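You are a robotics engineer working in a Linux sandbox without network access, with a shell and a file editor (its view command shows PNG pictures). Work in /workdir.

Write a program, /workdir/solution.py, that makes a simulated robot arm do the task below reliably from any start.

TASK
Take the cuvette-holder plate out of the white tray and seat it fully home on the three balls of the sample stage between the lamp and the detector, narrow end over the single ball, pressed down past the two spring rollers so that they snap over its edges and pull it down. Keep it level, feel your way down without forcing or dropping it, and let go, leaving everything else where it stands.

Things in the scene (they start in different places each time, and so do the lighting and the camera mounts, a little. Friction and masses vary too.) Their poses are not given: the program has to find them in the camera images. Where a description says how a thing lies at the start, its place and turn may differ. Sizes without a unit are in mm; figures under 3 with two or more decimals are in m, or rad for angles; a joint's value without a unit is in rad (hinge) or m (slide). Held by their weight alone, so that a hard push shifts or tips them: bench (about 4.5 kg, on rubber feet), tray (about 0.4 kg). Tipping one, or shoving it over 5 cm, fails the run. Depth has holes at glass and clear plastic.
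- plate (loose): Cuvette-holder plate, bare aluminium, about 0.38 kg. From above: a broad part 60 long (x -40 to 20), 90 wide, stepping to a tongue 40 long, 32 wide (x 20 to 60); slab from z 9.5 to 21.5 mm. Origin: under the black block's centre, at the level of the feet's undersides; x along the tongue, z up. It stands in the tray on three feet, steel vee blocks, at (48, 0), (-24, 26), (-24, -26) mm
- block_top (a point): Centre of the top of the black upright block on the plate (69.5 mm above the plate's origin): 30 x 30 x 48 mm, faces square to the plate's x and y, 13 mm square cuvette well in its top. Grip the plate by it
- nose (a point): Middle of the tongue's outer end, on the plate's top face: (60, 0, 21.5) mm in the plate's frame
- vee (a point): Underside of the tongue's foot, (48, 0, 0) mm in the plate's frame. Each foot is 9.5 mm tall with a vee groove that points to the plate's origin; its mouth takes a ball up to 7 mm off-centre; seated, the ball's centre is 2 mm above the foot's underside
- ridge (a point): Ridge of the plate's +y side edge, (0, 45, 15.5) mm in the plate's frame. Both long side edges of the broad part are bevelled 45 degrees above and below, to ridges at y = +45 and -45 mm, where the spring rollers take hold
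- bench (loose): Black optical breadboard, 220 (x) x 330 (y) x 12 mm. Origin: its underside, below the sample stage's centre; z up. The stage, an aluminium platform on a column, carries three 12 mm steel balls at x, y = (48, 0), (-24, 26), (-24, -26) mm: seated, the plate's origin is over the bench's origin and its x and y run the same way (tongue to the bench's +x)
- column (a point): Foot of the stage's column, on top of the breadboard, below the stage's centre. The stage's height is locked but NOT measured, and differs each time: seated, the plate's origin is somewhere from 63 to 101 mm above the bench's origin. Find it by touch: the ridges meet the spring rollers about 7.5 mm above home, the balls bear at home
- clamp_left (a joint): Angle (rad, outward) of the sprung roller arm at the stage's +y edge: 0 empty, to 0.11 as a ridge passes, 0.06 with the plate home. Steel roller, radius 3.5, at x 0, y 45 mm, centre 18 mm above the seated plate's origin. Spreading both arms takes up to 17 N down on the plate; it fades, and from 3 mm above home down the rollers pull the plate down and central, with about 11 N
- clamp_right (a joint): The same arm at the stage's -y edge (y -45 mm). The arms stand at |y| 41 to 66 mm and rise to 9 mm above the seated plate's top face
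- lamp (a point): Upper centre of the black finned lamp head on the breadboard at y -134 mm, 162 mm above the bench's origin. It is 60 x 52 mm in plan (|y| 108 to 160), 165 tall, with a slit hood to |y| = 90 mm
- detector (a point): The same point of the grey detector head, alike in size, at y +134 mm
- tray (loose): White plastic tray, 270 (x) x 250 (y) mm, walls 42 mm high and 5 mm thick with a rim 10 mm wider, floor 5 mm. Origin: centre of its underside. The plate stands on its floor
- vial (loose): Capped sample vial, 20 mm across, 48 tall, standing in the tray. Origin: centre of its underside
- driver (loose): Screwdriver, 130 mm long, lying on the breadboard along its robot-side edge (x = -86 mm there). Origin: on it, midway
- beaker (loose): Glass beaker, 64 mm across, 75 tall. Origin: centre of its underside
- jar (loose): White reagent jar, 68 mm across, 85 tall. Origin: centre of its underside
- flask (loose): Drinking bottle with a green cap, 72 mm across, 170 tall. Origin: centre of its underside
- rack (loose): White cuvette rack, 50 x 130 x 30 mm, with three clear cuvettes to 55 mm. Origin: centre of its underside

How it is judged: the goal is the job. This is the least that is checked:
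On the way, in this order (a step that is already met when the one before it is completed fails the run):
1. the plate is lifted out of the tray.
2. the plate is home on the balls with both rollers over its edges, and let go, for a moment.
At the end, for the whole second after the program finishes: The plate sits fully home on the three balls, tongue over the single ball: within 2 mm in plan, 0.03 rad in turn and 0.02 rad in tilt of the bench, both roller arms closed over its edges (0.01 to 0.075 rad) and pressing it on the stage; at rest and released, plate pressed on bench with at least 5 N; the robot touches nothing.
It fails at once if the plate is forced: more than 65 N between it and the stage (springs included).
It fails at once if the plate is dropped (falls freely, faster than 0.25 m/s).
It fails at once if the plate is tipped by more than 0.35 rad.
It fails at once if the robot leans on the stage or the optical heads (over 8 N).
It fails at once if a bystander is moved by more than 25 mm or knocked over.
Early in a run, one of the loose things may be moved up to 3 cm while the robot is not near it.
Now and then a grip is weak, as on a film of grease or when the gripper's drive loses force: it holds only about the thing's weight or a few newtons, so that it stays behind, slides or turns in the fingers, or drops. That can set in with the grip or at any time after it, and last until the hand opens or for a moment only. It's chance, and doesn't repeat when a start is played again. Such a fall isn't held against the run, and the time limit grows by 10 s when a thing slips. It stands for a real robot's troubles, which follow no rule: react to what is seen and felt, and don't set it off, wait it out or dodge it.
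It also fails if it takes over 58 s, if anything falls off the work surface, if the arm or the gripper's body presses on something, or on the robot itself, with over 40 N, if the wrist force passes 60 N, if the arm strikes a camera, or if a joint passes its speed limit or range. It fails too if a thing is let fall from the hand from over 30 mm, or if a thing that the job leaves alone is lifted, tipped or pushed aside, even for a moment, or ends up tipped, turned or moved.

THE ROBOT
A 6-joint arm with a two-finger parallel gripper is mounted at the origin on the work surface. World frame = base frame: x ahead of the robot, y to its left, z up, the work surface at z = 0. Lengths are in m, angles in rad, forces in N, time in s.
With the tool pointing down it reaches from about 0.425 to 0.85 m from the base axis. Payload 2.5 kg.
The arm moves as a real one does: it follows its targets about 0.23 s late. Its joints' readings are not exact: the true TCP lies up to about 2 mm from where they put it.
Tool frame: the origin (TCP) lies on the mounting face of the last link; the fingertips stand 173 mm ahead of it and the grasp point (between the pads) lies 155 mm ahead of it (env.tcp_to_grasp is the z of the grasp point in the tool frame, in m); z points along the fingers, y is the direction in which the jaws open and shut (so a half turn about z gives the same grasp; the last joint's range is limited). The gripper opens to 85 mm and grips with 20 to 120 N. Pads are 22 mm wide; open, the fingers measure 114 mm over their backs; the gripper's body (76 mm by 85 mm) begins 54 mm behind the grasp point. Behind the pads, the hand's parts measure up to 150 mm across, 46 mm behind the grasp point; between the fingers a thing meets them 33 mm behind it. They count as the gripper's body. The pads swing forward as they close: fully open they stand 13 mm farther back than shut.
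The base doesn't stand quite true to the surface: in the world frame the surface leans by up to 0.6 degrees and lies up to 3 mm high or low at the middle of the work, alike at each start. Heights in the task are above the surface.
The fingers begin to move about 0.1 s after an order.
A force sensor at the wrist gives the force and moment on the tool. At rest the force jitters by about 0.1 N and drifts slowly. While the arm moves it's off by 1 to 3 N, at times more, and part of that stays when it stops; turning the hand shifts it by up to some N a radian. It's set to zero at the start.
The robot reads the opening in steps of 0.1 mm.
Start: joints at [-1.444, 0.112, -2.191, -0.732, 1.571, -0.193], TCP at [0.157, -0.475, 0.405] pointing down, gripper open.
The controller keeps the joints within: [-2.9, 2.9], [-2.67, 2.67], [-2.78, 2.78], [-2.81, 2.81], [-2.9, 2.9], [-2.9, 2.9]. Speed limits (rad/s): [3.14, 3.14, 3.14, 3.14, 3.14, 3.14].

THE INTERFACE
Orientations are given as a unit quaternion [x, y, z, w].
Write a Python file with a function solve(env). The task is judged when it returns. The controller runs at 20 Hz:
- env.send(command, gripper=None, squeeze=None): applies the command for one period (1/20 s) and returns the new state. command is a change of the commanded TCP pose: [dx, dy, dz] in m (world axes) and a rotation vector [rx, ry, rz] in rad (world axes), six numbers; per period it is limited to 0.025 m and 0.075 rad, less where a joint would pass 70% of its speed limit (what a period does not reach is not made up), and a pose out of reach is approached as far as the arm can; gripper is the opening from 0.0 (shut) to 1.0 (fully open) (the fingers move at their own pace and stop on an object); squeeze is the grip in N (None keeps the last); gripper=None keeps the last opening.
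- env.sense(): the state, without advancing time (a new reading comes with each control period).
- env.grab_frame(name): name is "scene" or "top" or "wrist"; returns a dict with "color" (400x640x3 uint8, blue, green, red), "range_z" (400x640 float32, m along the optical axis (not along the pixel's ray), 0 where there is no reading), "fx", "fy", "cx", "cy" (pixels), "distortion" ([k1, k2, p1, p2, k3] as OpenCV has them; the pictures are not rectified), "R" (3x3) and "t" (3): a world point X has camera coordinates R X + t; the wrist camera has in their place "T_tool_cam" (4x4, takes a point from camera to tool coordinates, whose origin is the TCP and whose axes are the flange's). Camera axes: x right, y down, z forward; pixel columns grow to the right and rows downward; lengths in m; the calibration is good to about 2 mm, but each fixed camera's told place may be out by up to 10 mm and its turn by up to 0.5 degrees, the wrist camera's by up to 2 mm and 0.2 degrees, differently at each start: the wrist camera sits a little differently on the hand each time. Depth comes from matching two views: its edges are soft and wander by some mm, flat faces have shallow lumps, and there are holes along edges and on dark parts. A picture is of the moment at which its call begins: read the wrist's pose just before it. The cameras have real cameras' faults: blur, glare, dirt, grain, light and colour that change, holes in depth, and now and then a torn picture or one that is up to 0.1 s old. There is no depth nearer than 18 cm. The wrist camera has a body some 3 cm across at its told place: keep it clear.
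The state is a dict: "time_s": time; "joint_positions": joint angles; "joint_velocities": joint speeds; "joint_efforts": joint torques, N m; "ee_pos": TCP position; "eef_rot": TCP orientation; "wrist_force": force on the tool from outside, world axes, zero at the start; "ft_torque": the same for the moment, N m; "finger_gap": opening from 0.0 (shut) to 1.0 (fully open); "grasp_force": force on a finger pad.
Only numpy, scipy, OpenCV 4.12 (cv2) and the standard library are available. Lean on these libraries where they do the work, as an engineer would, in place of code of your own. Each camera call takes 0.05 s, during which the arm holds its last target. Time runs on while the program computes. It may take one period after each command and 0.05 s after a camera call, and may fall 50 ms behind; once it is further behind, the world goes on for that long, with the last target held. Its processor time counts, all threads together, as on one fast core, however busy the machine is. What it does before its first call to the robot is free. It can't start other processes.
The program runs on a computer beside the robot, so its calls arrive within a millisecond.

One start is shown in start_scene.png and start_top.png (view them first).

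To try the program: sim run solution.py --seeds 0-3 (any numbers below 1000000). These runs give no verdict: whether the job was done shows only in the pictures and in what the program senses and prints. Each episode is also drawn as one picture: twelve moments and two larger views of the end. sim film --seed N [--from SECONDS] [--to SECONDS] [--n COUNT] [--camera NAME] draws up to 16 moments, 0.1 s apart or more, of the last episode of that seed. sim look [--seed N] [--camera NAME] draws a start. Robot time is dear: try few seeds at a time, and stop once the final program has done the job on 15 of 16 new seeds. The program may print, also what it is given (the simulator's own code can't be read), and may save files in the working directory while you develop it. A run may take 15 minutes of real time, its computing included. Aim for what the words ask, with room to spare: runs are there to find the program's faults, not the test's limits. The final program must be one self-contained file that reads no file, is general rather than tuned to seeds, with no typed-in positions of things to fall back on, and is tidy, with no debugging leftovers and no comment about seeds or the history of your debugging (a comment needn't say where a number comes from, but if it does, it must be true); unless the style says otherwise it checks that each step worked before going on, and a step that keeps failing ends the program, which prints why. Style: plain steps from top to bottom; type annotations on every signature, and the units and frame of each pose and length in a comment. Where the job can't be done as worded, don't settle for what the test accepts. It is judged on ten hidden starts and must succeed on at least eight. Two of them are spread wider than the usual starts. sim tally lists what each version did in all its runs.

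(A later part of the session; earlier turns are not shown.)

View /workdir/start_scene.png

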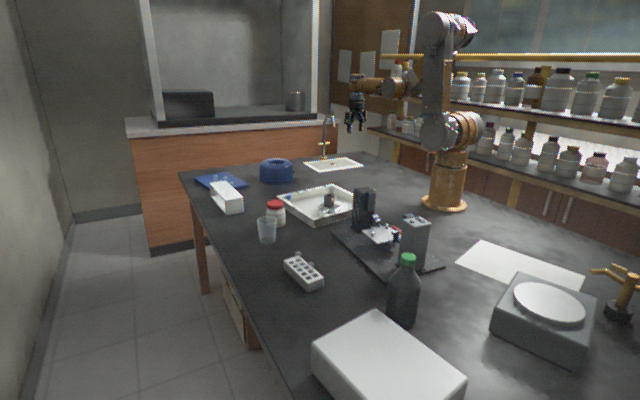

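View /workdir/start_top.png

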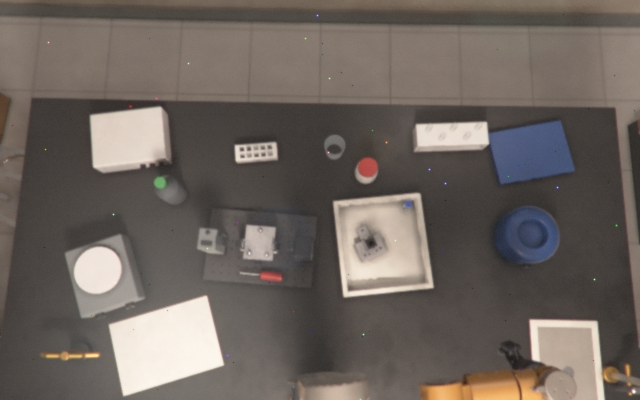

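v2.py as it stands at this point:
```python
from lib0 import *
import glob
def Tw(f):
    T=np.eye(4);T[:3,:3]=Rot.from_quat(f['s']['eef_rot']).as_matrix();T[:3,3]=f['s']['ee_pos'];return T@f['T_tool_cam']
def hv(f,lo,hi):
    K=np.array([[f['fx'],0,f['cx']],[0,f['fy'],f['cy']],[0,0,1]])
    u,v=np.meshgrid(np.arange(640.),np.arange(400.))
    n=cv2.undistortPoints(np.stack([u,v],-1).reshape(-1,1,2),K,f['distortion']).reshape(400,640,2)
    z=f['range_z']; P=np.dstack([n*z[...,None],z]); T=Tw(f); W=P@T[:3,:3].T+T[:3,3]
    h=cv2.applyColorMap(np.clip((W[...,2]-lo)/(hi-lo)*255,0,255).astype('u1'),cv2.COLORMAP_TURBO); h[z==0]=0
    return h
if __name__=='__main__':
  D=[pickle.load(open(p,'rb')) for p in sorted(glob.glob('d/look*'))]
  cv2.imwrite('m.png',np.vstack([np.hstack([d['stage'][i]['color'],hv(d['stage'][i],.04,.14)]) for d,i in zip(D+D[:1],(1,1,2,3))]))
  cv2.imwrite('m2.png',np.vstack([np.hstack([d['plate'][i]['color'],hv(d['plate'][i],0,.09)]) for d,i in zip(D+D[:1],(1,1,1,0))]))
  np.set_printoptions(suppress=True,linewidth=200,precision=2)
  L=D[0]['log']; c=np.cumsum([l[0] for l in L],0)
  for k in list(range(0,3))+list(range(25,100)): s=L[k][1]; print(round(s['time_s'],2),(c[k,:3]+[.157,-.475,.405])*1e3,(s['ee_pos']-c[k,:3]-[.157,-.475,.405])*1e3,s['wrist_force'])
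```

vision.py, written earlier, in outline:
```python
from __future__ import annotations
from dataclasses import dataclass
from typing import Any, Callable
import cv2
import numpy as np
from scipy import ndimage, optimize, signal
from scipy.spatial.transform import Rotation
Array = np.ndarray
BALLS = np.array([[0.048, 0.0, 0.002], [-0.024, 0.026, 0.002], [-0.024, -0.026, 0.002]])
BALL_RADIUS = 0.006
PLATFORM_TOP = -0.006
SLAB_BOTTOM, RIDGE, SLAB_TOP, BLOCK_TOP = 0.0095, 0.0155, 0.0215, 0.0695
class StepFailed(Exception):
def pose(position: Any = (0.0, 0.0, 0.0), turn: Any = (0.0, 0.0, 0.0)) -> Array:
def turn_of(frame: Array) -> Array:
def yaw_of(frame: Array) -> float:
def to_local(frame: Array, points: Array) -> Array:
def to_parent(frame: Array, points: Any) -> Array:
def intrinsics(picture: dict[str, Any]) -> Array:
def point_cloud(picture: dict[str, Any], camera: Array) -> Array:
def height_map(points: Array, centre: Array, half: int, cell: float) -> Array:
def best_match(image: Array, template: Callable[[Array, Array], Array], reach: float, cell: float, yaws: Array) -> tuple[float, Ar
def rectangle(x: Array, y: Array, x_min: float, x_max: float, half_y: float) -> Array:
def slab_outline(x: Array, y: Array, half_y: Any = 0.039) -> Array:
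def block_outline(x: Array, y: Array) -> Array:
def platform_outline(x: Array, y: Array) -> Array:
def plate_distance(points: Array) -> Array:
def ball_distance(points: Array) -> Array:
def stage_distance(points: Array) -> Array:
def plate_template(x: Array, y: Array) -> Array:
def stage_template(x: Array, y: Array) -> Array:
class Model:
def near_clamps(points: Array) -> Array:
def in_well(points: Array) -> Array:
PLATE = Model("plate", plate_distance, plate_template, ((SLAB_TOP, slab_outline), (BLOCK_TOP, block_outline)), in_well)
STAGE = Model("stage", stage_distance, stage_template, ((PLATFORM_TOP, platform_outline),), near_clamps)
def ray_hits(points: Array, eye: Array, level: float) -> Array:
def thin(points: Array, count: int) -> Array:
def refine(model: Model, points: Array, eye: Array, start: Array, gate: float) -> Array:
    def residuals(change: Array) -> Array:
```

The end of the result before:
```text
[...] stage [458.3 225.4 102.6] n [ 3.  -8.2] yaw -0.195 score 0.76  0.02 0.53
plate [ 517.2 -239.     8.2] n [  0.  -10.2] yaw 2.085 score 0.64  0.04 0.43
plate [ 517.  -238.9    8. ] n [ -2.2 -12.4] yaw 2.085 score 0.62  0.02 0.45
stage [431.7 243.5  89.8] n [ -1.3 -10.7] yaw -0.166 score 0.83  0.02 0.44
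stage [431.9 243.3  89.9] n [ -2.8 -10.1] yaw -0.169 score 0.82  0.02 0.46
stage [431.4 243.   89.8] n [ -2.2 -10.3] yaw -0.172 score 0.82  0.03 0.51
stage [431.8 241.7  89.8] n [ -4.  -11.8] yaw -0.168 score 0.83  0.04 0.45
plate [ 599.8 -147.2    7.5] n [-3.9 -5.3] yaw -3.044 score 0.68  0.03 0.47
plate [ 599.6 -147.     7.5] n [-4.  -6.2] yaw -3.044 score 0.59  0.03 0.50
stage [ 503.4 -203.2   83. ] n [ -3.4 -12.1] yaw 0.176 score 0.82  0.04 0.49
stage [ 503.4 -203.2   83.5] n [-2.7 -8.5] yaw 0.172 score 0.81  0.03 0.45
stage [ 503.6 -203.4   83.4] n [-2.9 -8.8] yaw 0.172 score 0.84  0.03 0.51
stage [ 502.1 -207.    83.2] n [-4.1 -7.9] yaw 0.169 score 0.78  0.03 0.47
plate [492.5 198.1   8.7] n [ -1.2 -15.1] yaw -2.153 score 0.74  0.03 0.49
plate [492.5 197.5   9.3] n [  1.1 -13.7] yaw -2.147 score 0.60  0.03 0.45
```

```bash
cd /workdir; cat > rec.py <<'E'


# ---- development recorder
import pickle as _pk, time as _tm, traceback as _tb
_solve = solve
class _Rec:
    def __init__(s, env): s.env=env; s.log=[]; s.frames=[]; s.tcp_to_grasp=env.tcp_to_grasp
    def sense(s): return s.env.sense()
    def send(s,c,gripper=None,squeeze=None):
        r=s.env.send(c,gripper=gripper,squeeze=squeeze); s.log.append((np.array(c),gripper,squeeze,r)); return r
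    def grab_frame(s,n):
        st=s.env.sense(); f=s.env.grab_frame(n); s.frames.append(dict(f,s=st,name=n)); return f
def solve(env):
    r=_Rec(env)
    try: _solve(r)
    except Exception: print(_tb.format_exc()); raise
    finally:
        _pk.dump({'log':r.log,'frames':r.frames},open('d/last_%s.pkl'%SEED,'wb'))
E
cat > go.sh <<'E'
#!/bin/bash
# usage: go.sh source.py seed...
src=$1; shift
for s in "$@"; do cat $src rec.py | sed "s/%SEED/%$s/" > dev_$s.py; sim run dev_$s.py --seeds $s; rm dev_$s.py; done
E
chmod +x go.sh
cat > motion.py <<'E'

PERIOD=0.05
FLIP = pose(turn=(np.pi, 0, 0))
def tcp_of(state): return pose(state["ee_pos"], Rotation.from_quat(state["eef_rot"]).as_rotvec())
class Arm:
    def __init__(s, env):
        s.env=env; s.state=env.sense(); s.target=tcp_of(s.state)
    def step(s,target,gap=None,squeeze=None):
        c=np.r_[target[:3,3]-s.target[:3,3],turn_of(target@np.linalg.inv(s.target))]
        s.state=s.env.send(c,gripper=None if gap is None else gap/.085,squeeze=squeeze); s.target=target.copy()
    def wait(s,t):
        F=[]
        for _ in range(round(t/PERIOD)): s.step(s.target); F.append(s.state['wrist_force'])
        return np.mean(F,0)
    def move(s,goal,v=.3,w=1.0):
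        a=s.target.copy(); cyl=lambda p:np.array([np.hypot(p[0],p[1]),np.arctan2(p[1],p[0]),p[2]])
        c0,c1=cyl(a[:3,3]),cyl(goal[:3,3]); q6=s.state['joint_positions'][5]+c1[1]-c0[1]
        twist=q6-wrap(q6-(yaw_of(goal)-yaw_of(a)))
        swing=turn_of(np.linalg.inv(pose(turn=(0,0,twist))@a)@goal)
        d=np.linalg.norm(goal[:3,3]-a[:3,3])
        n=int(max(d/v,abs(twist)/w*.9,np.sqrt(d/.5),.1)*1.57/PERIOD)+1
        for u in .5-.5*np.cos(np.linspace(0,np.pi,n+1)[1:]):
            T=pose(turn=(0,0,twist*u))@a@pose(turn=swing*u); r,t,z=c0+(c1-c0)*u; T[:3,3]=r*np.cos(t),r*np.sin(t),z
            s.step(T)
    def settle(s):
        s.wait(.5); T=tcp_of(s.state)
        if np.linalg.norm(T[:3,3]-s.target[:3,3])>.003:
            g=s.target; s.wait(.2); s.target=tcp_of(s.state); s.move(g); s.wait(.4)
    def look(s,n=2):
        P=[]
        for _ in range(n):
            T=tcp_of(s.env.sense()); f=s.env.grab_frame('wrist'); C=T@f['T_tool_cam']; P.append(point_cloud(f,C))
        return np.vstack(P),C[:3,3]
def wrap(a): return (a+np.pi)%(2*np.pi)-np.pi
def level(F,n):
    return pose(F[:3,3],(-n[1],n[0],0))@pose(turn=(0,0,yaw_of(F)))
def show(n,F,s=0,t=0): print(n,np.round(F[:3,3]*1e3,1),'n',np.round(F[:2,2]*1e3,1),'yaw %.3f score %.2f t %.1f'%(yaw_of(F),s,t))
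def solve(env):
    arm=Arm(env); b,t,p,c=coarse(env.grab_frame('top'))
    arm.move(pose((b[1],b[2],.39),(0,0,b[3]))@pose((-.04,0,0))@FLIP); arm.settle()
    P,e=arm.look(); S,sc=locate(STAGE,P,e,np.array(b[1:3]),.05); show('stage',S,sc,env.sense()['time_s'])
    k=abs(P[:,2])<.02; A=np.c_[P[:,:2],np.ones(len(P))]; k&=np.any(abs(to_local(S,P)[:,:2])>[.12,.175],axis=1)
    for tol in (.005,.003,.002): c=np.linalg.lstsq(A[k],P[k,2],rcond=None)[0]; k&=abs(A@c-P[:,2])<tol
    n=-c[:2]; print('table',c,k.sum()); S=level(S,n)
    az=np.arctan2(p[2],p[1])
    arm.move(pose((p[1],p[2],.38),(0,0,az))@pose((-.04,0,0))@FLIP); arm.settle()
    P,e=arm.look(); L,sc=locate(PLATE,P,e,np.array(p[1:3]),.05); show('plate',L,sc,env.sense()['time_s']); L=level(L,n)
    q1=arm.state['joint_positions'][0]
    side=min((1,-1),key=lambda k:abs(wrap(q1-yaw_of(L)-k*np.pi/2)))
    G=pose((0,0,.0425+.155),(0,0,side*np.pi/2))@FLIP
    arm.move(L@pose((0,0,.095))@G@pose((-.03,0,0))); arm.settle()
    P,e=arm.look(); L,sc=locate(PLATE,P,e,L[:2,3],.02); show('plate',L,sc,env.sense()['time_s']); L=level(L,n)
    arm.step(arm.target,gap=.06)
    arm.move(L@pose((0,0,.05))@G); arm.move(L@G,v=.08); f0=arm.wait(.4); print('f0',f0); arm.look(1)
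    arm.step(arm.target,gap=0,squeeze=60); arm.wait(1.); print(arm.state); arm.look(1)
    arm.move(L@pose((0,0,.02))@G,v=.05); print('lift',arm.wait(.5)-f0); arm.look(1)
    h=S[2,3]+.045
    arm.move(L@pose((0,0,h-L[2,3]))@G,v=.2)
    y=np.sign(to_local(S,L[:3,3])[1])
    arm.move(S@pose((.13,.22*y,.045))@G); arm.look(1); arm.move(S@pose((.13,-.04*side,.045))@G); arm.settle()
    P,e=arm.look(); S2,sc=locate(STAGE,P,e,S[:2,3],.035); show('stage',S2,sc,env.sense()['time_s']); S2=level(S2,n)
    S=S2
    arm.move(S@pose((0,0,.045))@G,v=.15); arm.look(1); arm.move(S@pose((0,0,.015))@G,v=.06); arm.wait(.4); f0=arm.wait(.3); arm.look(1)
    off=np.array([0,0,.015]); t0=arm.state['ft_torque']
    for i in range(200):
        f=(arm.state['wrist_force']-f0)@S[:3,:3]; at=to_local(S,(tcp_of(arm.state)@np.linalg.inv(G))[:3,3])
        if i%2==0: print('%.2f'%arm.state['time_s'],np.round(off*1e3,2),np.round(at*1e3,2),np.round(f,1),np.round((arm.state['ft_torque']-t0)@S[:3,:3],2),round(arm.state['grasp_force']))
        goal=24 if at[2]>.002 else 14
        if at[2]<.002 and f[2]>12: break
        off[2]-=.004*PERIOD*np.clip((goal-f[2])/10,-1,1)
        off[:2]+=np.clip(.0004*np.sign(f[:2])*np.maximum(abs(f[:2])-1,0),-.003,.003)*PERIOD
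        arm.step(S@pose(off)@G)
    for i in range(5): print(arm.wait(.1)-f0)
    arm.look(1); arm.step(arm.target,gap=.06); arm.wait(.6); arm.look(1)
    arm.move(S@pose((0,0,.1))@G@pose((-.01,0,0)),v=.15); arm.settle()
    P,e=arm.look(); L,sc=locate(PLATE,P,e,S[:2,3],.02); show('plate',L,sc,env.sense()['time_s']); show('rel',np.linalg.inv(S)@L)
E
(cat vision.py; sed -n '/^def cloud/,/^def down/p' lib0.py; cat motion.py) > a.py; ./go.sh a.py 1
```

```text
seed 1: ran (31.47 s, 1.27 s of it while the program computed)
  peaks (forces smoothed over 0.04 s; joint_speed as a share of its limit): {'wrist_N': 18.75, 'joint_speed': 0.39}
  printed:
    stage [ 503.5 -203.6   83.3] n [-3.9 -9.8] yaw 0.172 score 0.85 t 3.9
    table [0.00340564 0.00814707 0.00034194] 169411
    plate [491.9 197.3   8.4] n [-3.8 -9.5] yaw -2.145 score 0.78 t 6.8
    plate [494.4 198.3   9.1] n [ -1.1 -14.1] yaw -2.148 score 0.63 t 9.1
    f0 [0.78039464 0.9804919  0.13533254]
    {'time_s': 12.175, 'joint_positions': array([ 0.19754786,  0.78924896, -2.20471743, -1.42908637,  1.57837827,
            0.7737954 ]), 'joint_velocities': array([ 0.00181929, -0.00029686,  0.00060516,  0.0002188 ,  0.00048937,
            0.00031958]), 'joint_efforts': array([  0.5033    , -33.07010279,   9.95441255,  -6.91983274,
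             0.06270788,   0.08436829]), 'ee_pos': array([0.49395851, 0.19688696, 0.20678411]), 'eef_rot': array([ 9.58770803e-01, -2.84139799e-01,  8.46433918e-04, -4.73342891e-03]), 'wrist_force': array([-0.44914675,  0.33768543,  2.90093625]), 'ft_torque': array([-0.01122339,  0.22864114,  0.01308706]), 'grasp_force': 62.47946745890658, 'finger_gap': 0.3439110070257611}
    lift [-0.10936329 -0.07264379 -3.47679548]
    stage [ 502.2 -206.2   83.6] n [-3.2 -8.4] yaw 0.172 score 0.66 t 19.8
    22.77 [ 0.  0. 15.] [ 0.09  0.06 15.1 ] [0.1 0.  0.1] [0. 0. 0.] 62
    22.92 [ 0.   0.  14.6] [ 0.07  0.07 15.03] [0.1 0.1 0. ] [ 0.01  0.02 -0.01] 62
    23.02 [ 0.   0.  14.2] [ 0.08  0.06 14.89] [0.1 0.3 0.1] [ 0.01 -0.01 -0.01] 62
    23.12 [ 0.   0.  13.8] [ 0.06  0.08 14.58] [0.1 0.1 0.1] [-0.   -0.01 -0.01] 62
    23.22 [ 0.   0.  13.4] [ 0.04  0.09 14.21] [ 0.4 -0.1 -0.1] [-0.   -0.01 -0.02] 62
    23.32 [ 0.  0. 13.] [ 0.04  0.09 13.83] [ 0.  -0.1 -0.1] [-0.    0.   -0.02] 62
    23.42 [ 0.   0.  12.6] [ 0.04  0.09 13.44] [ 0.2 -0.   0. ] [-0.01 -0.   -0.02] 62
    23.52 [ 0.   0.  12.2] [ 0.04  0.08 13.05] [ 0.4 -0.  -0.1] [-0.   -0.02 -0.01] 62
    23.62 [ 0.   0.  11.8] [ 0.03  0.08 12.66] [0.2 0.  0. ] [ 0.01  0.   -0.02] 62
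    23.72 [ 0.   0.  11.4] [ 0.03  0.07 12.26] [ 0.1 -0.1 -0.2] [-0.01 -0.01 -0.02] 62
    23.82 [ 0.  0. 11.] [ 0.03  0.07 11.86] [ 0.1 -0.1  0.1] [ 0.   -0.   -0.01] 62
    23.92 [ 0.   0.  10.6] [ 0.03  0.07 11.47] [ 0.1 -0.2 -0.3] [-0.01  0.   -0.01] 62
    24.02 [ 0.   0.  10.2] [ 0.03  0.06 11.07] [ 0.2  0.2 -0.4] [ 0.01  0.01 -0.02] 62
    24.12 [0.  0.  9.8] [ 0.03  0.06 10.67] [ 0.2 -0.2 -0.5] [-0.03 -0.   -0.03] 62
    24.22 [0.  0.  9.4] [ 0.03  0.06 10.27] [-0.   0.3 -0.2] [-0.02  0.01 -0.02] 62
    24.32 [0. 0. 9.] [ 0.02 -0.04  9.92] [-0.1 -0.5 -0.1] [-0.03 -0.   -0.  ] 62
    24.42 [0.  0.  8.6] [ 0.06 -0.25  9.68] [-0.2 -0.4  0.4] [-0.11  0.03 -0.  ] 62
    24.52 [0.  0.  8.2] [ 0.11 -0.46  9.44] [-0.2 -0.9  0.8] [-0.21  0.06  0.  ] 62
    24.62 [ 0.   -0.01  7.8 ] [ 0.12 -0.68  9.19] [-0.4 -1.8  1.6] [-0.32  0.1   0.01] 62
    24.72 [ 0.   -0.05  7.4 ] [ 0.17 -0.87  8.95] [-0.5 -2.4  2.7] [-0.47  0.15  0.02] 62
    24.82 [ 0.   -0.12  7.  ] [ 0.22 -1.08  8.71] [-0.8 -3.6  3.7] [-0.61  0.17  0.02] 62
    24.92 [ 0.   -0.24  6.6 ] [ 0.22 -1.31  8.43] [-0.8 -4.5  4.7] [-0.78  0.2   0.02] 62
    25.02 [ 0.   -0.38  6.2 ] [ 0.29 -1.48  8.2 ] [-1.5 -4.5  7.4] [-0.72  0.38  0.04] 62
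    25.12 [-0.03 -0.52  5.8 ] [ 0.63 -1.39  8.  ] [-1.9 -3.7  9.9] [-0.61  0.47  0.02] 63
    25.22 [-0.07 -0.61  5.4 ] [ 0.86 -1.14  7.64] [-2.5 -1.5 11.7] [-0.28  0.58  0.02] 63
    25.32 [-0.13 -0.62  5.  ] [ 1.13 -1.02  7.42] [-2.7 -0.3 13.4] [-0.03  0.66  0.02] 63
    25.42 [-0.21 -0.62  4.6 ] [ 1.27 -1.03  7.16] [-3.3 -0.1 13.6] [-0.02  0.65  0.01] 63
    25.52 [-0.29 -0.62  4.2 ] [ 1.26 -0.96  6.72] [-2.6 -0.  12.6] [-0.06  0.58  0.01] 63
    25.62 [-0.34 -0.62  3.8 ] [ 1.17 -0.37  5.84] [-0.3 -0.7  8.2] [-0.16  0.09 -0.  ] 63
    25.72 [-0.31 -0.63  3.4 ] [0.97 0.48 4.48] [ 3.9 -2.1  2.6] [-0.61 -0.7   0.09] 62
    25.82 [-0.2  -0.69  3.  ] [0.94 0.27 4.14] [ 3.8 -2.7  3.1] [-0.7  -0.77  0.1 ] 62
    25.92 [-0.07 -0.75  2.6 ] [0.9  0.11 3.78] [ 4.9 -3.3  2.3] [-0.86 -0.97  0.12] 62
    26.02 [ 0.09 -0.84  2.2 ] [ 0.89 -0.06  3.41] [ 5.1 -3.8  2.2] [-1.03 -1.03  0.13] 62
    26.12 [ 0.26 -0.97  1.8 ] [ 0.9 -0.2  3. ] [ 5.8 -4.9  1.6] [-1.23 -1.16  0.16] 62
    26.22 [ 0.46 -1.12  1.4 ] [ 0.92 -0.35  2.58] [ 6.6 -5.3  1.2] [-1.47 -1.31  0.21] 62
    26.32 [ 0.69 -1.31  1.  ] [ 0.95 -0.52  2.15] [ 7.3 -6.   0.9] [-1.63 -1.4   0.23] 62
    26.42 [ 0.93 -1.5   0.6 ] [ 1.08 -0.7   1.73] [ 6.2 -5.8  1.5] [-1.51 -1.24  0.28] 62
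    26.52 [ 1.15 -1.69  0.2 ] [ 1.33 -0.8   1.32] [ 7.  -5.6  1.4] [-1.45 -1.31  0.23] 62
    26.62 [ 1.38 -1.86 -0.2 ] [ 1.62 -0.92  0.93] [ 7.1 -5.3  1.6] [-1.33 -1.37  0.17] 62
    26.72 [ 1.62 -2.03 -0.6 ] [ 1.9  -1.05  0.58] [ 6.1 -4.3  3.1] [-1.09 -1.23  0.16] 62
    26.82 [ 1.8  -2.15 -0.98] [ 2.12 -1.21  0.32] [ 3.7 -3.   6.6] [-0.62 -0.79  0.24] 63
    26.92 [ 1.88 -2.21 -1.22] [ 2.29 -1.36  0.12] [ 0.4 -0.2 11.7] [-0.02 -0.09  0.27] 63
    [-3.53434911  1.88715366 16.77787383]
    [-4.98264738  2.74482    18.82209434]
    [-5.82042361  3.038927   19.59294505]
    [-6.16440385  3.28800093 20.11857849]
    [-6.38994562  3.34086775 20.19889622]
    plate [ 501.8 -207.2   83.6] n [-4.8 -1.7] yaw 0.172 score 0.50 t 30.2
    rel [-0.6 -0.9  0. ] n [-0.3  6.6] yaw -0.001 score 0.00 t 0.0
seed 1 drawn, picture: /workdir/pics/film_8_1.png
1 run
```

View /workdir/pics/film_8_1.png

```bash
cd /workdir; cat > v3.py <<'E'
from v2 import *
import sys
D=pickle.load(open('d/last_%s.pkl'%sys.argv[1],'rb')); F=[f for f in D['frames'] if f['name']=='wrist']
print([(i,round(f['s']['time_s'],1)) for i,f in enumerate(F)])
ims=[]
for a in sys.argv[2:]:
    f=F[int(a.rstrip('d'))]; im=hv(f,0,.15) if a[-1]=='d' else f['color'].copy(); cv2.putText(im,'%s t=%.1f'%(a,f['s']['time_s']),(5,20),0,.6,(0,255,255),2); ims.append(im)
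if len(ims)%2: ims.append(ims[0]*0)
cv2.imwrite('m.png',np.vstack([np.hstack(ims[i:i+2]) for i in range(0,len(ims),2)]))
E
python3 v3.py 1 6 7 9 10 10d 13 14 16; cp d/last_1.pkl d/keep_a1.pkl
```

View /workdir/m.png

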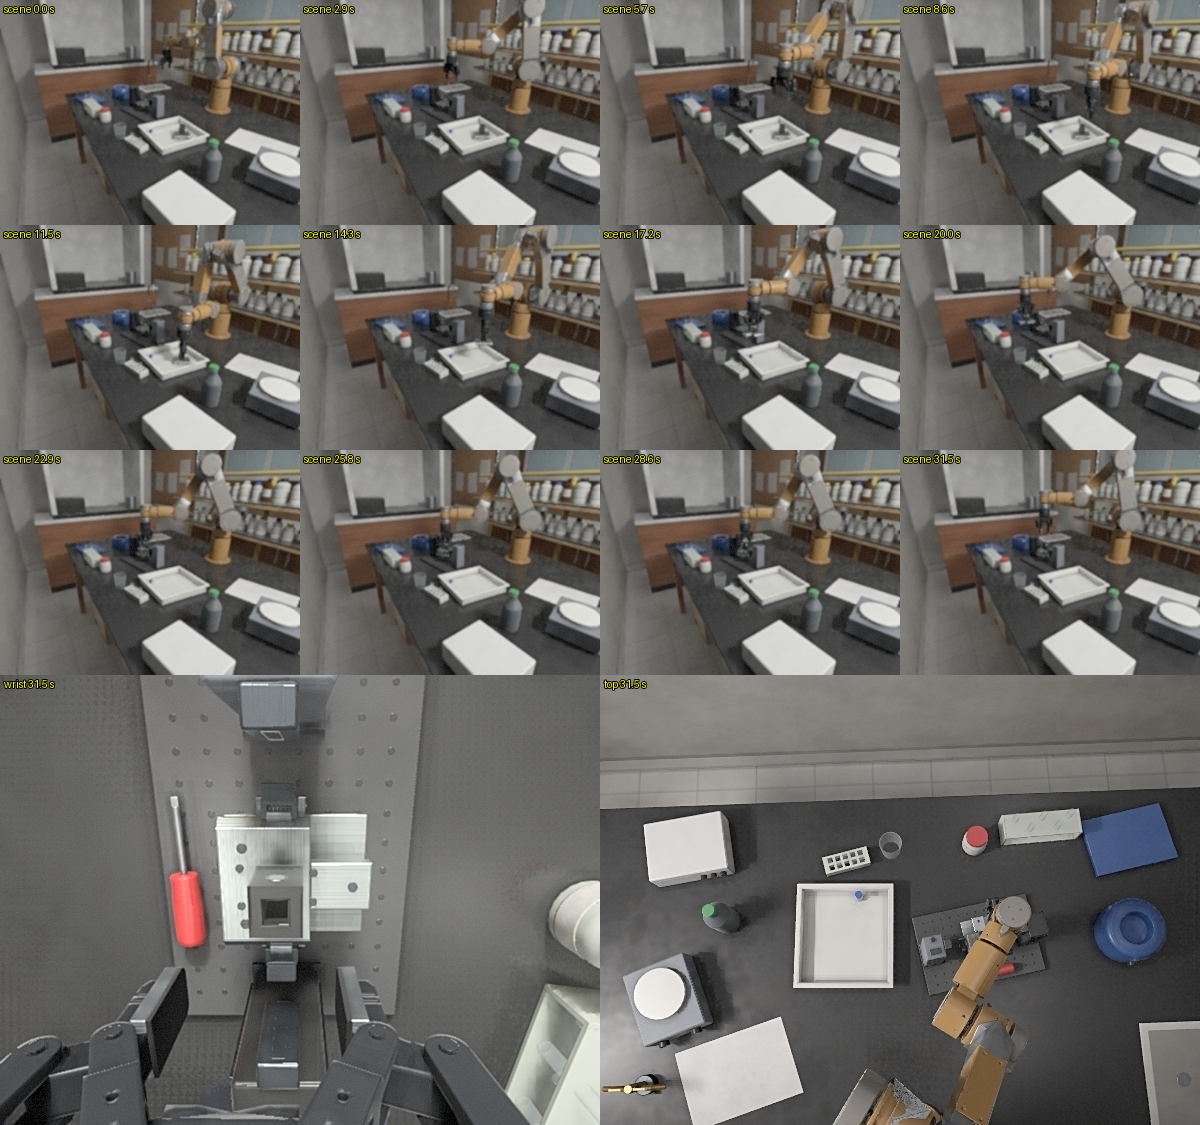

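```text
[(0, 3.6), (1, 3.6), (2, 6.5), (3, 6.5), (4, 8.7), (5, 8.8), (6, 11.1), (7, 12.2), (8, 13.4), (9, 17.5), (10, 19.5), (11, 19.5), (12, 21.2), (13, 22.8), (14, 27.5), (15, 28.2), (16, 29.8), (17, 29.9)]
```

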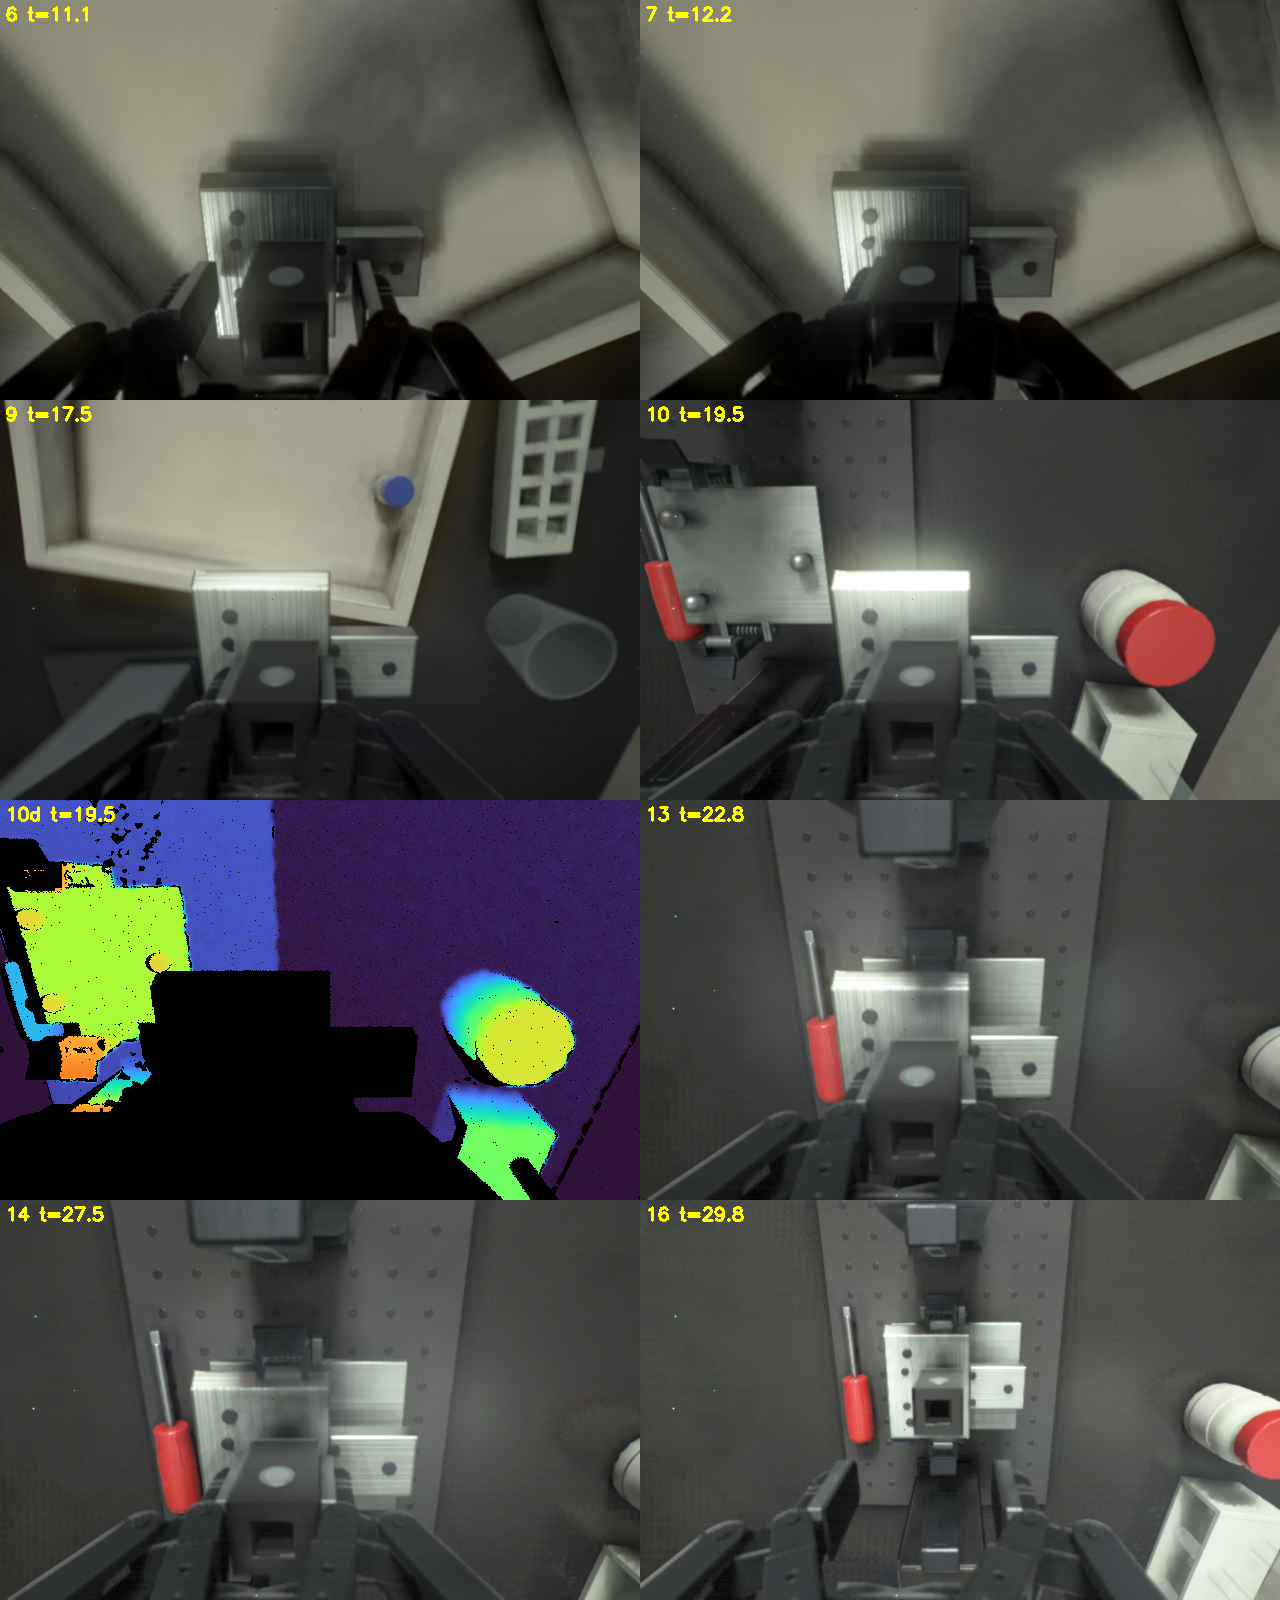

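```bash
cd /workdir; cat > t3.py <<'E'
from vision import *
import pickle
D=pickle.load(open('d/keep_a1.pkl','rb')); F=[f for f in D['frames'] if f['name']=='wrist']
out=[]
for i in (6,7,8,9,10,12,13,14):
    f=F[i]; z,y=np.mgrid[.12:.215:.0005,-.02:.02:.0005]
    P=to_local(f['T_tool_cam'],np.c_[np.full(z.size,.015),y.ravel(),z.ravel()])
    px=cv2.projectPoints(P,np.zeros(3),np.zeros(3),intrinsics(f),f['distortion'])[0].reshape(*z.shape,2).astype('f4')
    im=cv2.remap(f['color'],px,None,cv2.INTER_LINEAR); g=cv2.cvtColor(im,cv2.COLOR_BGR2GRAY).astype('f4')
    res=[]
    for r in (.004,.0045,.005,.0055):
        a,b=np.mgrid[-16:17,-16:17]*.0005; T=cv2.GaussianBlur((np.hypot(a,b)<r).astype('f4'),(0,0),1.2)
        R=cv2.matchTemplate(g,T,cv2.TM_CCOEFF_NORMED); _,m,_,(c,rr)=cv2.minMaxLoc(R); R[max(rr-12,0):rr+12]=0
        res.append('%.2f (%.2f) y %.1f z %.1f'%(m,R.max(),y[rr+16,c+16]*1e3,z[rr+16,c+16]*1e3))
    print(i,res); out.append(im)
cv2.imwrite('m.png',cv2.resize(np.hstack(out),None,fx=2,fy=2))
for c,g,q,s in D['log']:
    if 11<s['time_s']<14 or 27.4<s['time_s']<28.3: print('%.2f'%s['time_s'],g,round(s['finger_gap']*85,1),round(s['grasp_force']),np.round(s['wrist_force'],1),np.round(s['ee_pos']*1e3,1),'%.4f'%abs(s['joint_velocities']).max())
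E
python3 t3.py
```

View /workdir/m.png

```text
6 ['0.58 (0.29) y -1.0 z 144.5', '0.67 (0.29) y -0.5 z 144.5', '0.75 (0.29) y 0.0 z 144.5', '0.84 (0.30) y 0.5 z 144.5']
7 ['0.56 (0.22) y -5.0 z 145.0', '0.64 (0.22) y -4.0 z 145.0', '0.72 (0.22) y -3.5 z 145.0', '0.81 (0.23) y -3.0 z 145.0']
8 ['0.56 (0.23) y -5.0 z 145.0', '0.64 (0.23) y -4.0 z 145.0', '0.71 (0.23) y -3.5 z 145.0', '0.80 (0.24) y -3.0 z 145.0']
9 ['0.66 (0.47) y -2.5 z 145.0', '0.74 (0.51) y -2.5 z 145.0', '0.81 (0.54) y -2.5 z 145.0', '0.88 (0.56) y -2.5 z 145.0']
10 ['0.68 (0.48) y -2.5 z 145.5', '0.76 (0.52) y -2.5 z 145.5', '0.83 (0.54) y -2.5 z 145.5', '0.89 (0.56) y -2.5 z 145.0']
12 ['0.69 (0.47) y -2.5 z 146.0', '0.77 (0.50) y -2.5 z 145.5', '0.83 (0.52) y -2.5 z 145.5', '0.89 (0.53) y -2.5 z 145.0']
13 ['0.68 (0.39) y -2.5 z 146.0', '0.76 (0.40) y -2.5 z 145.5', '0.83 (0.41) y -2.5 z 145.5', '0.89 (0.43) y -2.5 z 145.0']
14 ['0.68 (0.28) y -2.5 z 145.5', '0.76 (0.28) y -2.5 z 145.5', '0.82 (0.31) y -2.5 z 145.5', '0.88 (0.34) y -2.5 z 145.0']
11.03 None 60.0 0 [1.  1.1 0.2] [493.9 196.9 207.3] 0.0146
11.07 None 60.0 0 [0.9 1.  0.2] [493.9 196.9 207.1] 0.0105
11.18 0.0 60.0 0 [0.9 1.  0.1] [493.9 196.9 206.9] 0.0062
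11.22 None 60.0 0 [0.7 0.8 0.1] [493.9 196.9 206.8] 0.0035
11.28 None 54.2 0 [ 0.7  1.  -0. ] [493.9 196.8 206.8] 0.0033
11.32 None 46.9 0 [1.  0.8 0. ] [493.9 196.8 206.7] 0.0032
11.38 None 39.4 0 [1.2 0.9 0.1] [493.9 196.8 206.7] 0.0032
11.43 None 31.9 0 [0.5 0.6 0. ] [493.8 196.7 206.6] 0.0603
11.47 None 29.2 62 [ 1.3 -0.3 -1. ] [494.  196.9 206.8] 0.0565
11.53 None 29.2 62 [ 0.9  1.  -1.2] [494.  196.9 206.8] 0.0053
11.57 None 29.2 62 [ 1.2  0.7 -0.3] [494.  196.9 206.8] 0.0085
11.62 None 29.2 62 [0.8 0.9 0.3] [494.  196.9 206.8] 0.0064
11.68 None 29.2 62 [1.1 0.6 0.6] [494.  196.9 206.8] 0.0029
11.72 None 29.2 62 [0.9 0.8 0.6] [494.  196.9 206.8] 0.0009
11.78 None 29.2 62 [0.5 0.8 1.6] [494.  196.9 206.8] 0.0020
11.82 None 29.2 62 [0.  0.4 2.1] [494.  196.9 206.8] 0.0029
11.88 None 29.2 62 [-0.   0.5  2.3] [494.  196.9 206.8] 0.0024
11.93 None 29.2 62 [-0.2  0.5  2.5] [494.  196.9 206.8] 0.0020
11.97 None 29.2 62 [-0.4  0.5  2.5] [494.  196.9 206.8] 0.0007
12.03 None 29.2 62 [-0.   0.4  2.5] [494.  196.9 206.8] 0.0012
12.07 None 29.2 62 [-0.2  0.5  2.6] [494.  196.9 206.8] 0.0014
12.12 None 29.2 62 [0.  0.3 2.7] [494.  196.9 206.8] 0.0020
12.18 None 29.2 62 [-0.4  0.3  2.9] [494.  196.9 206.8] 0.0018
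12.28 None 29.2 63 [-0.3  0.3  3.1] [494.  196.9 206.8] 0.0021
12.32 None 29.2 63 [-0.2  0.5  3.1] [494.  196.9 206.8] 0.0011
12.38 None 29.2 63 [-0.3  0.3  3. ] [494.  196.9 206.8] 0.0015
12.43 None 29.2 63 [-0.2  0.4  2.9] [494.  196.9 206.8] 0.0035
12.47 None 29.2 62 [ 1.3  1.  -1.5] [493.9 196.8 206.8] 0.0592
12.53 None 29.2 62 [ 0.5  0.7 -3.6] [493.7 196.8 207. ] 0.0933
12.57 None 29.2 62 [ 0.4  1.2 -3.7] [493.6 196.8 208. ] 0.1077
12.62 None 29.2 62 [ 0.7  1.1 -3.6] [493.6 196.8 209.9] 0.1324
12.68 None 29.2 62 [ 0.8  1.2 -2.8] [493.8 196.8 212.2] 0.1471
12.72 None 29.2 62 [ 0.4  0.6 -3.3] [493.8 196.8 214.6] 0.1530
12.78 None 29.2 62 [ 0.4  0.8 -3.4] [493.8 196.8 216.9] 0.1498
12.82 None 29.2 62 [ 0.7  1.  -3.3] [493.8 196.8 219. ] 0.1391
12.88 None 29.2 62 [ 0.8  1.1 -3.5] [493.8 196.9 221. ] 0.1206
12.93 None 29.2 62 [ 1.   0.8 -3.1] [493.8 196.8 222.7] 0.1003
12.97 None 29.2 62 [ 1.   0.8 -3.2] [493.8 196.9 223.9] 0.0725
13.03 None 29.2 62 [ 0.4  0.8 -3. ] [493.8 196.8 224.8] 0.0504
13.07 None 29.2 62 [ 0.6  1.2 -3.3] [493.7 196.8 225.3] 0.0335
13.12 None 29.2 62 [ 0.8  1.  -3.3] [493.7 196.8 225.6] 0.0224
13.18 None 29.2 62 [ 0.5  0.8 -3.5] [493.7 196.8 225.8] 0.0159
13.22 None 29.2 62 [ 0.5  0.8 -3.6] [493.7 196.8 226. ] 0.0104
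13.28 None 29.2 62 [ 0.5  0.9 -3.5] [493.7 196.8 226.1] 0.0089
13.32 None 29.2 62 [ 0.8  1.  -3.6] [493.7 196.8 226.2] 0.0060
13.38 None 29.2 62 [ 0.7  1.1 -3.4] [493.7 196.8 226.3] 0.0042
13.47 None 29.2 62 [ 0.5  0.9 -3.3] [493.7 196.8 226.4] 0.0027
13.53 None 29.2 62 [ 0.8  1.  -3.6] [493.7 196.8 226.4] 0.0152
13.57 None 29.2 62 [ 0.6  0.9 -3.8] [493.6 196.8 226.6] 0.0483
13.62 None 29.2 62 [ 0.9  0.9 -4.2] [493.5 196.7 227.4] 0.0976
13.68 None 29.2 62 [ 0.7  0.8 -4.3] [493.4 196.7 229.1] 0.1731
13.72 None 29.2 62 [ 0.5  1.1 -5. ] [493.4 196.7 232.2] 0.2607
13.78 None 29.2 62 [ 1.   0.7 -4.6] [493.5 196.7 236.6] 0.3467
13.82 None 29.2 62 [ 1.1  1.1 -5.1] [493.6 196.8 242.4] 0.4193
13.88 None 29.2 62 [ 1.1  0.8 -4.1] [493.7 196.8 249.1] 0.4825
13.93 None 29.2 62 [ 0.8  1.1 -4.1] [493.7 196.8 256.7] 0.5312
13.97 None 29.2 62 [ 1.1  1.  -3.2] [493.5 196.8 264.8] 0.5694
27.42 None 29.2 64 [-7.5  5.7 16.9] [ 503.7 -208.8  280.9] 0.0011
27.47 None 29.2 64 [-7.8  5.8 17.2] [ 503.7 -208.8  280.9] 0.0017
27.57 0.7058823529411764 29.2 64 [-8.   5.8 17.1] [ 503.7 -208.8  280.9] 0.0009
27.62 None 29.2 64 [-7.6  5.9 17.2] [ 503.7 -208.8  280.9] 0.0025
27.67 None 35.0 0 [-0.8  1.7  0.5] [ 503.3 -208.8  279.2] 0.0470
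27.72 None 42.4 0 [-1.5  3.8 -0.9] [ 503.1 -208.6  278.2] 0.0405
27.77 None 49.8 0 [-1.1  2.3  1.3] [ 503.5 -208.8  279.1] 0.0152
27.82 None 57.2 0 [-1.3  2.3  0.3] [ 503.4 -208.8  278.6] 0.0161
27.87 None 59.9 0 [-1.7  2.7 -0.3] [ 503.3 -208.7  278.5] 0.0094
27.92 None 60.0 0 [-1.3  2.4  0.2] [ 503.5 -208.9  278.9] 0.0103
27.97 None 60.0 0 [-1.2  2.5 -0.2] [ 503.6 -209.   278.9] 0.0036
28.02 None 60.0 0 [-1.2  2.6  0.2] [ 503.7 -208.9  279. ] 0.0053
28.07 None 60.0 0 [-1.1  2.3  0.3] [ 503.7 -209.   279.1] 0.0048
28.12 None 60.0 0 [-1.1  2.4  0.2] [ 503.8 -209.1  279.1] 0.0020
28.17 None 60.0 0 [-1.   2.5  0.1] [ 503.8 -209.1  279.2] 0.0020
28.27 None 60.0 0 [-1.   2.4  0.1] [ 503.9 -209.1  279.2] 0.0015
```

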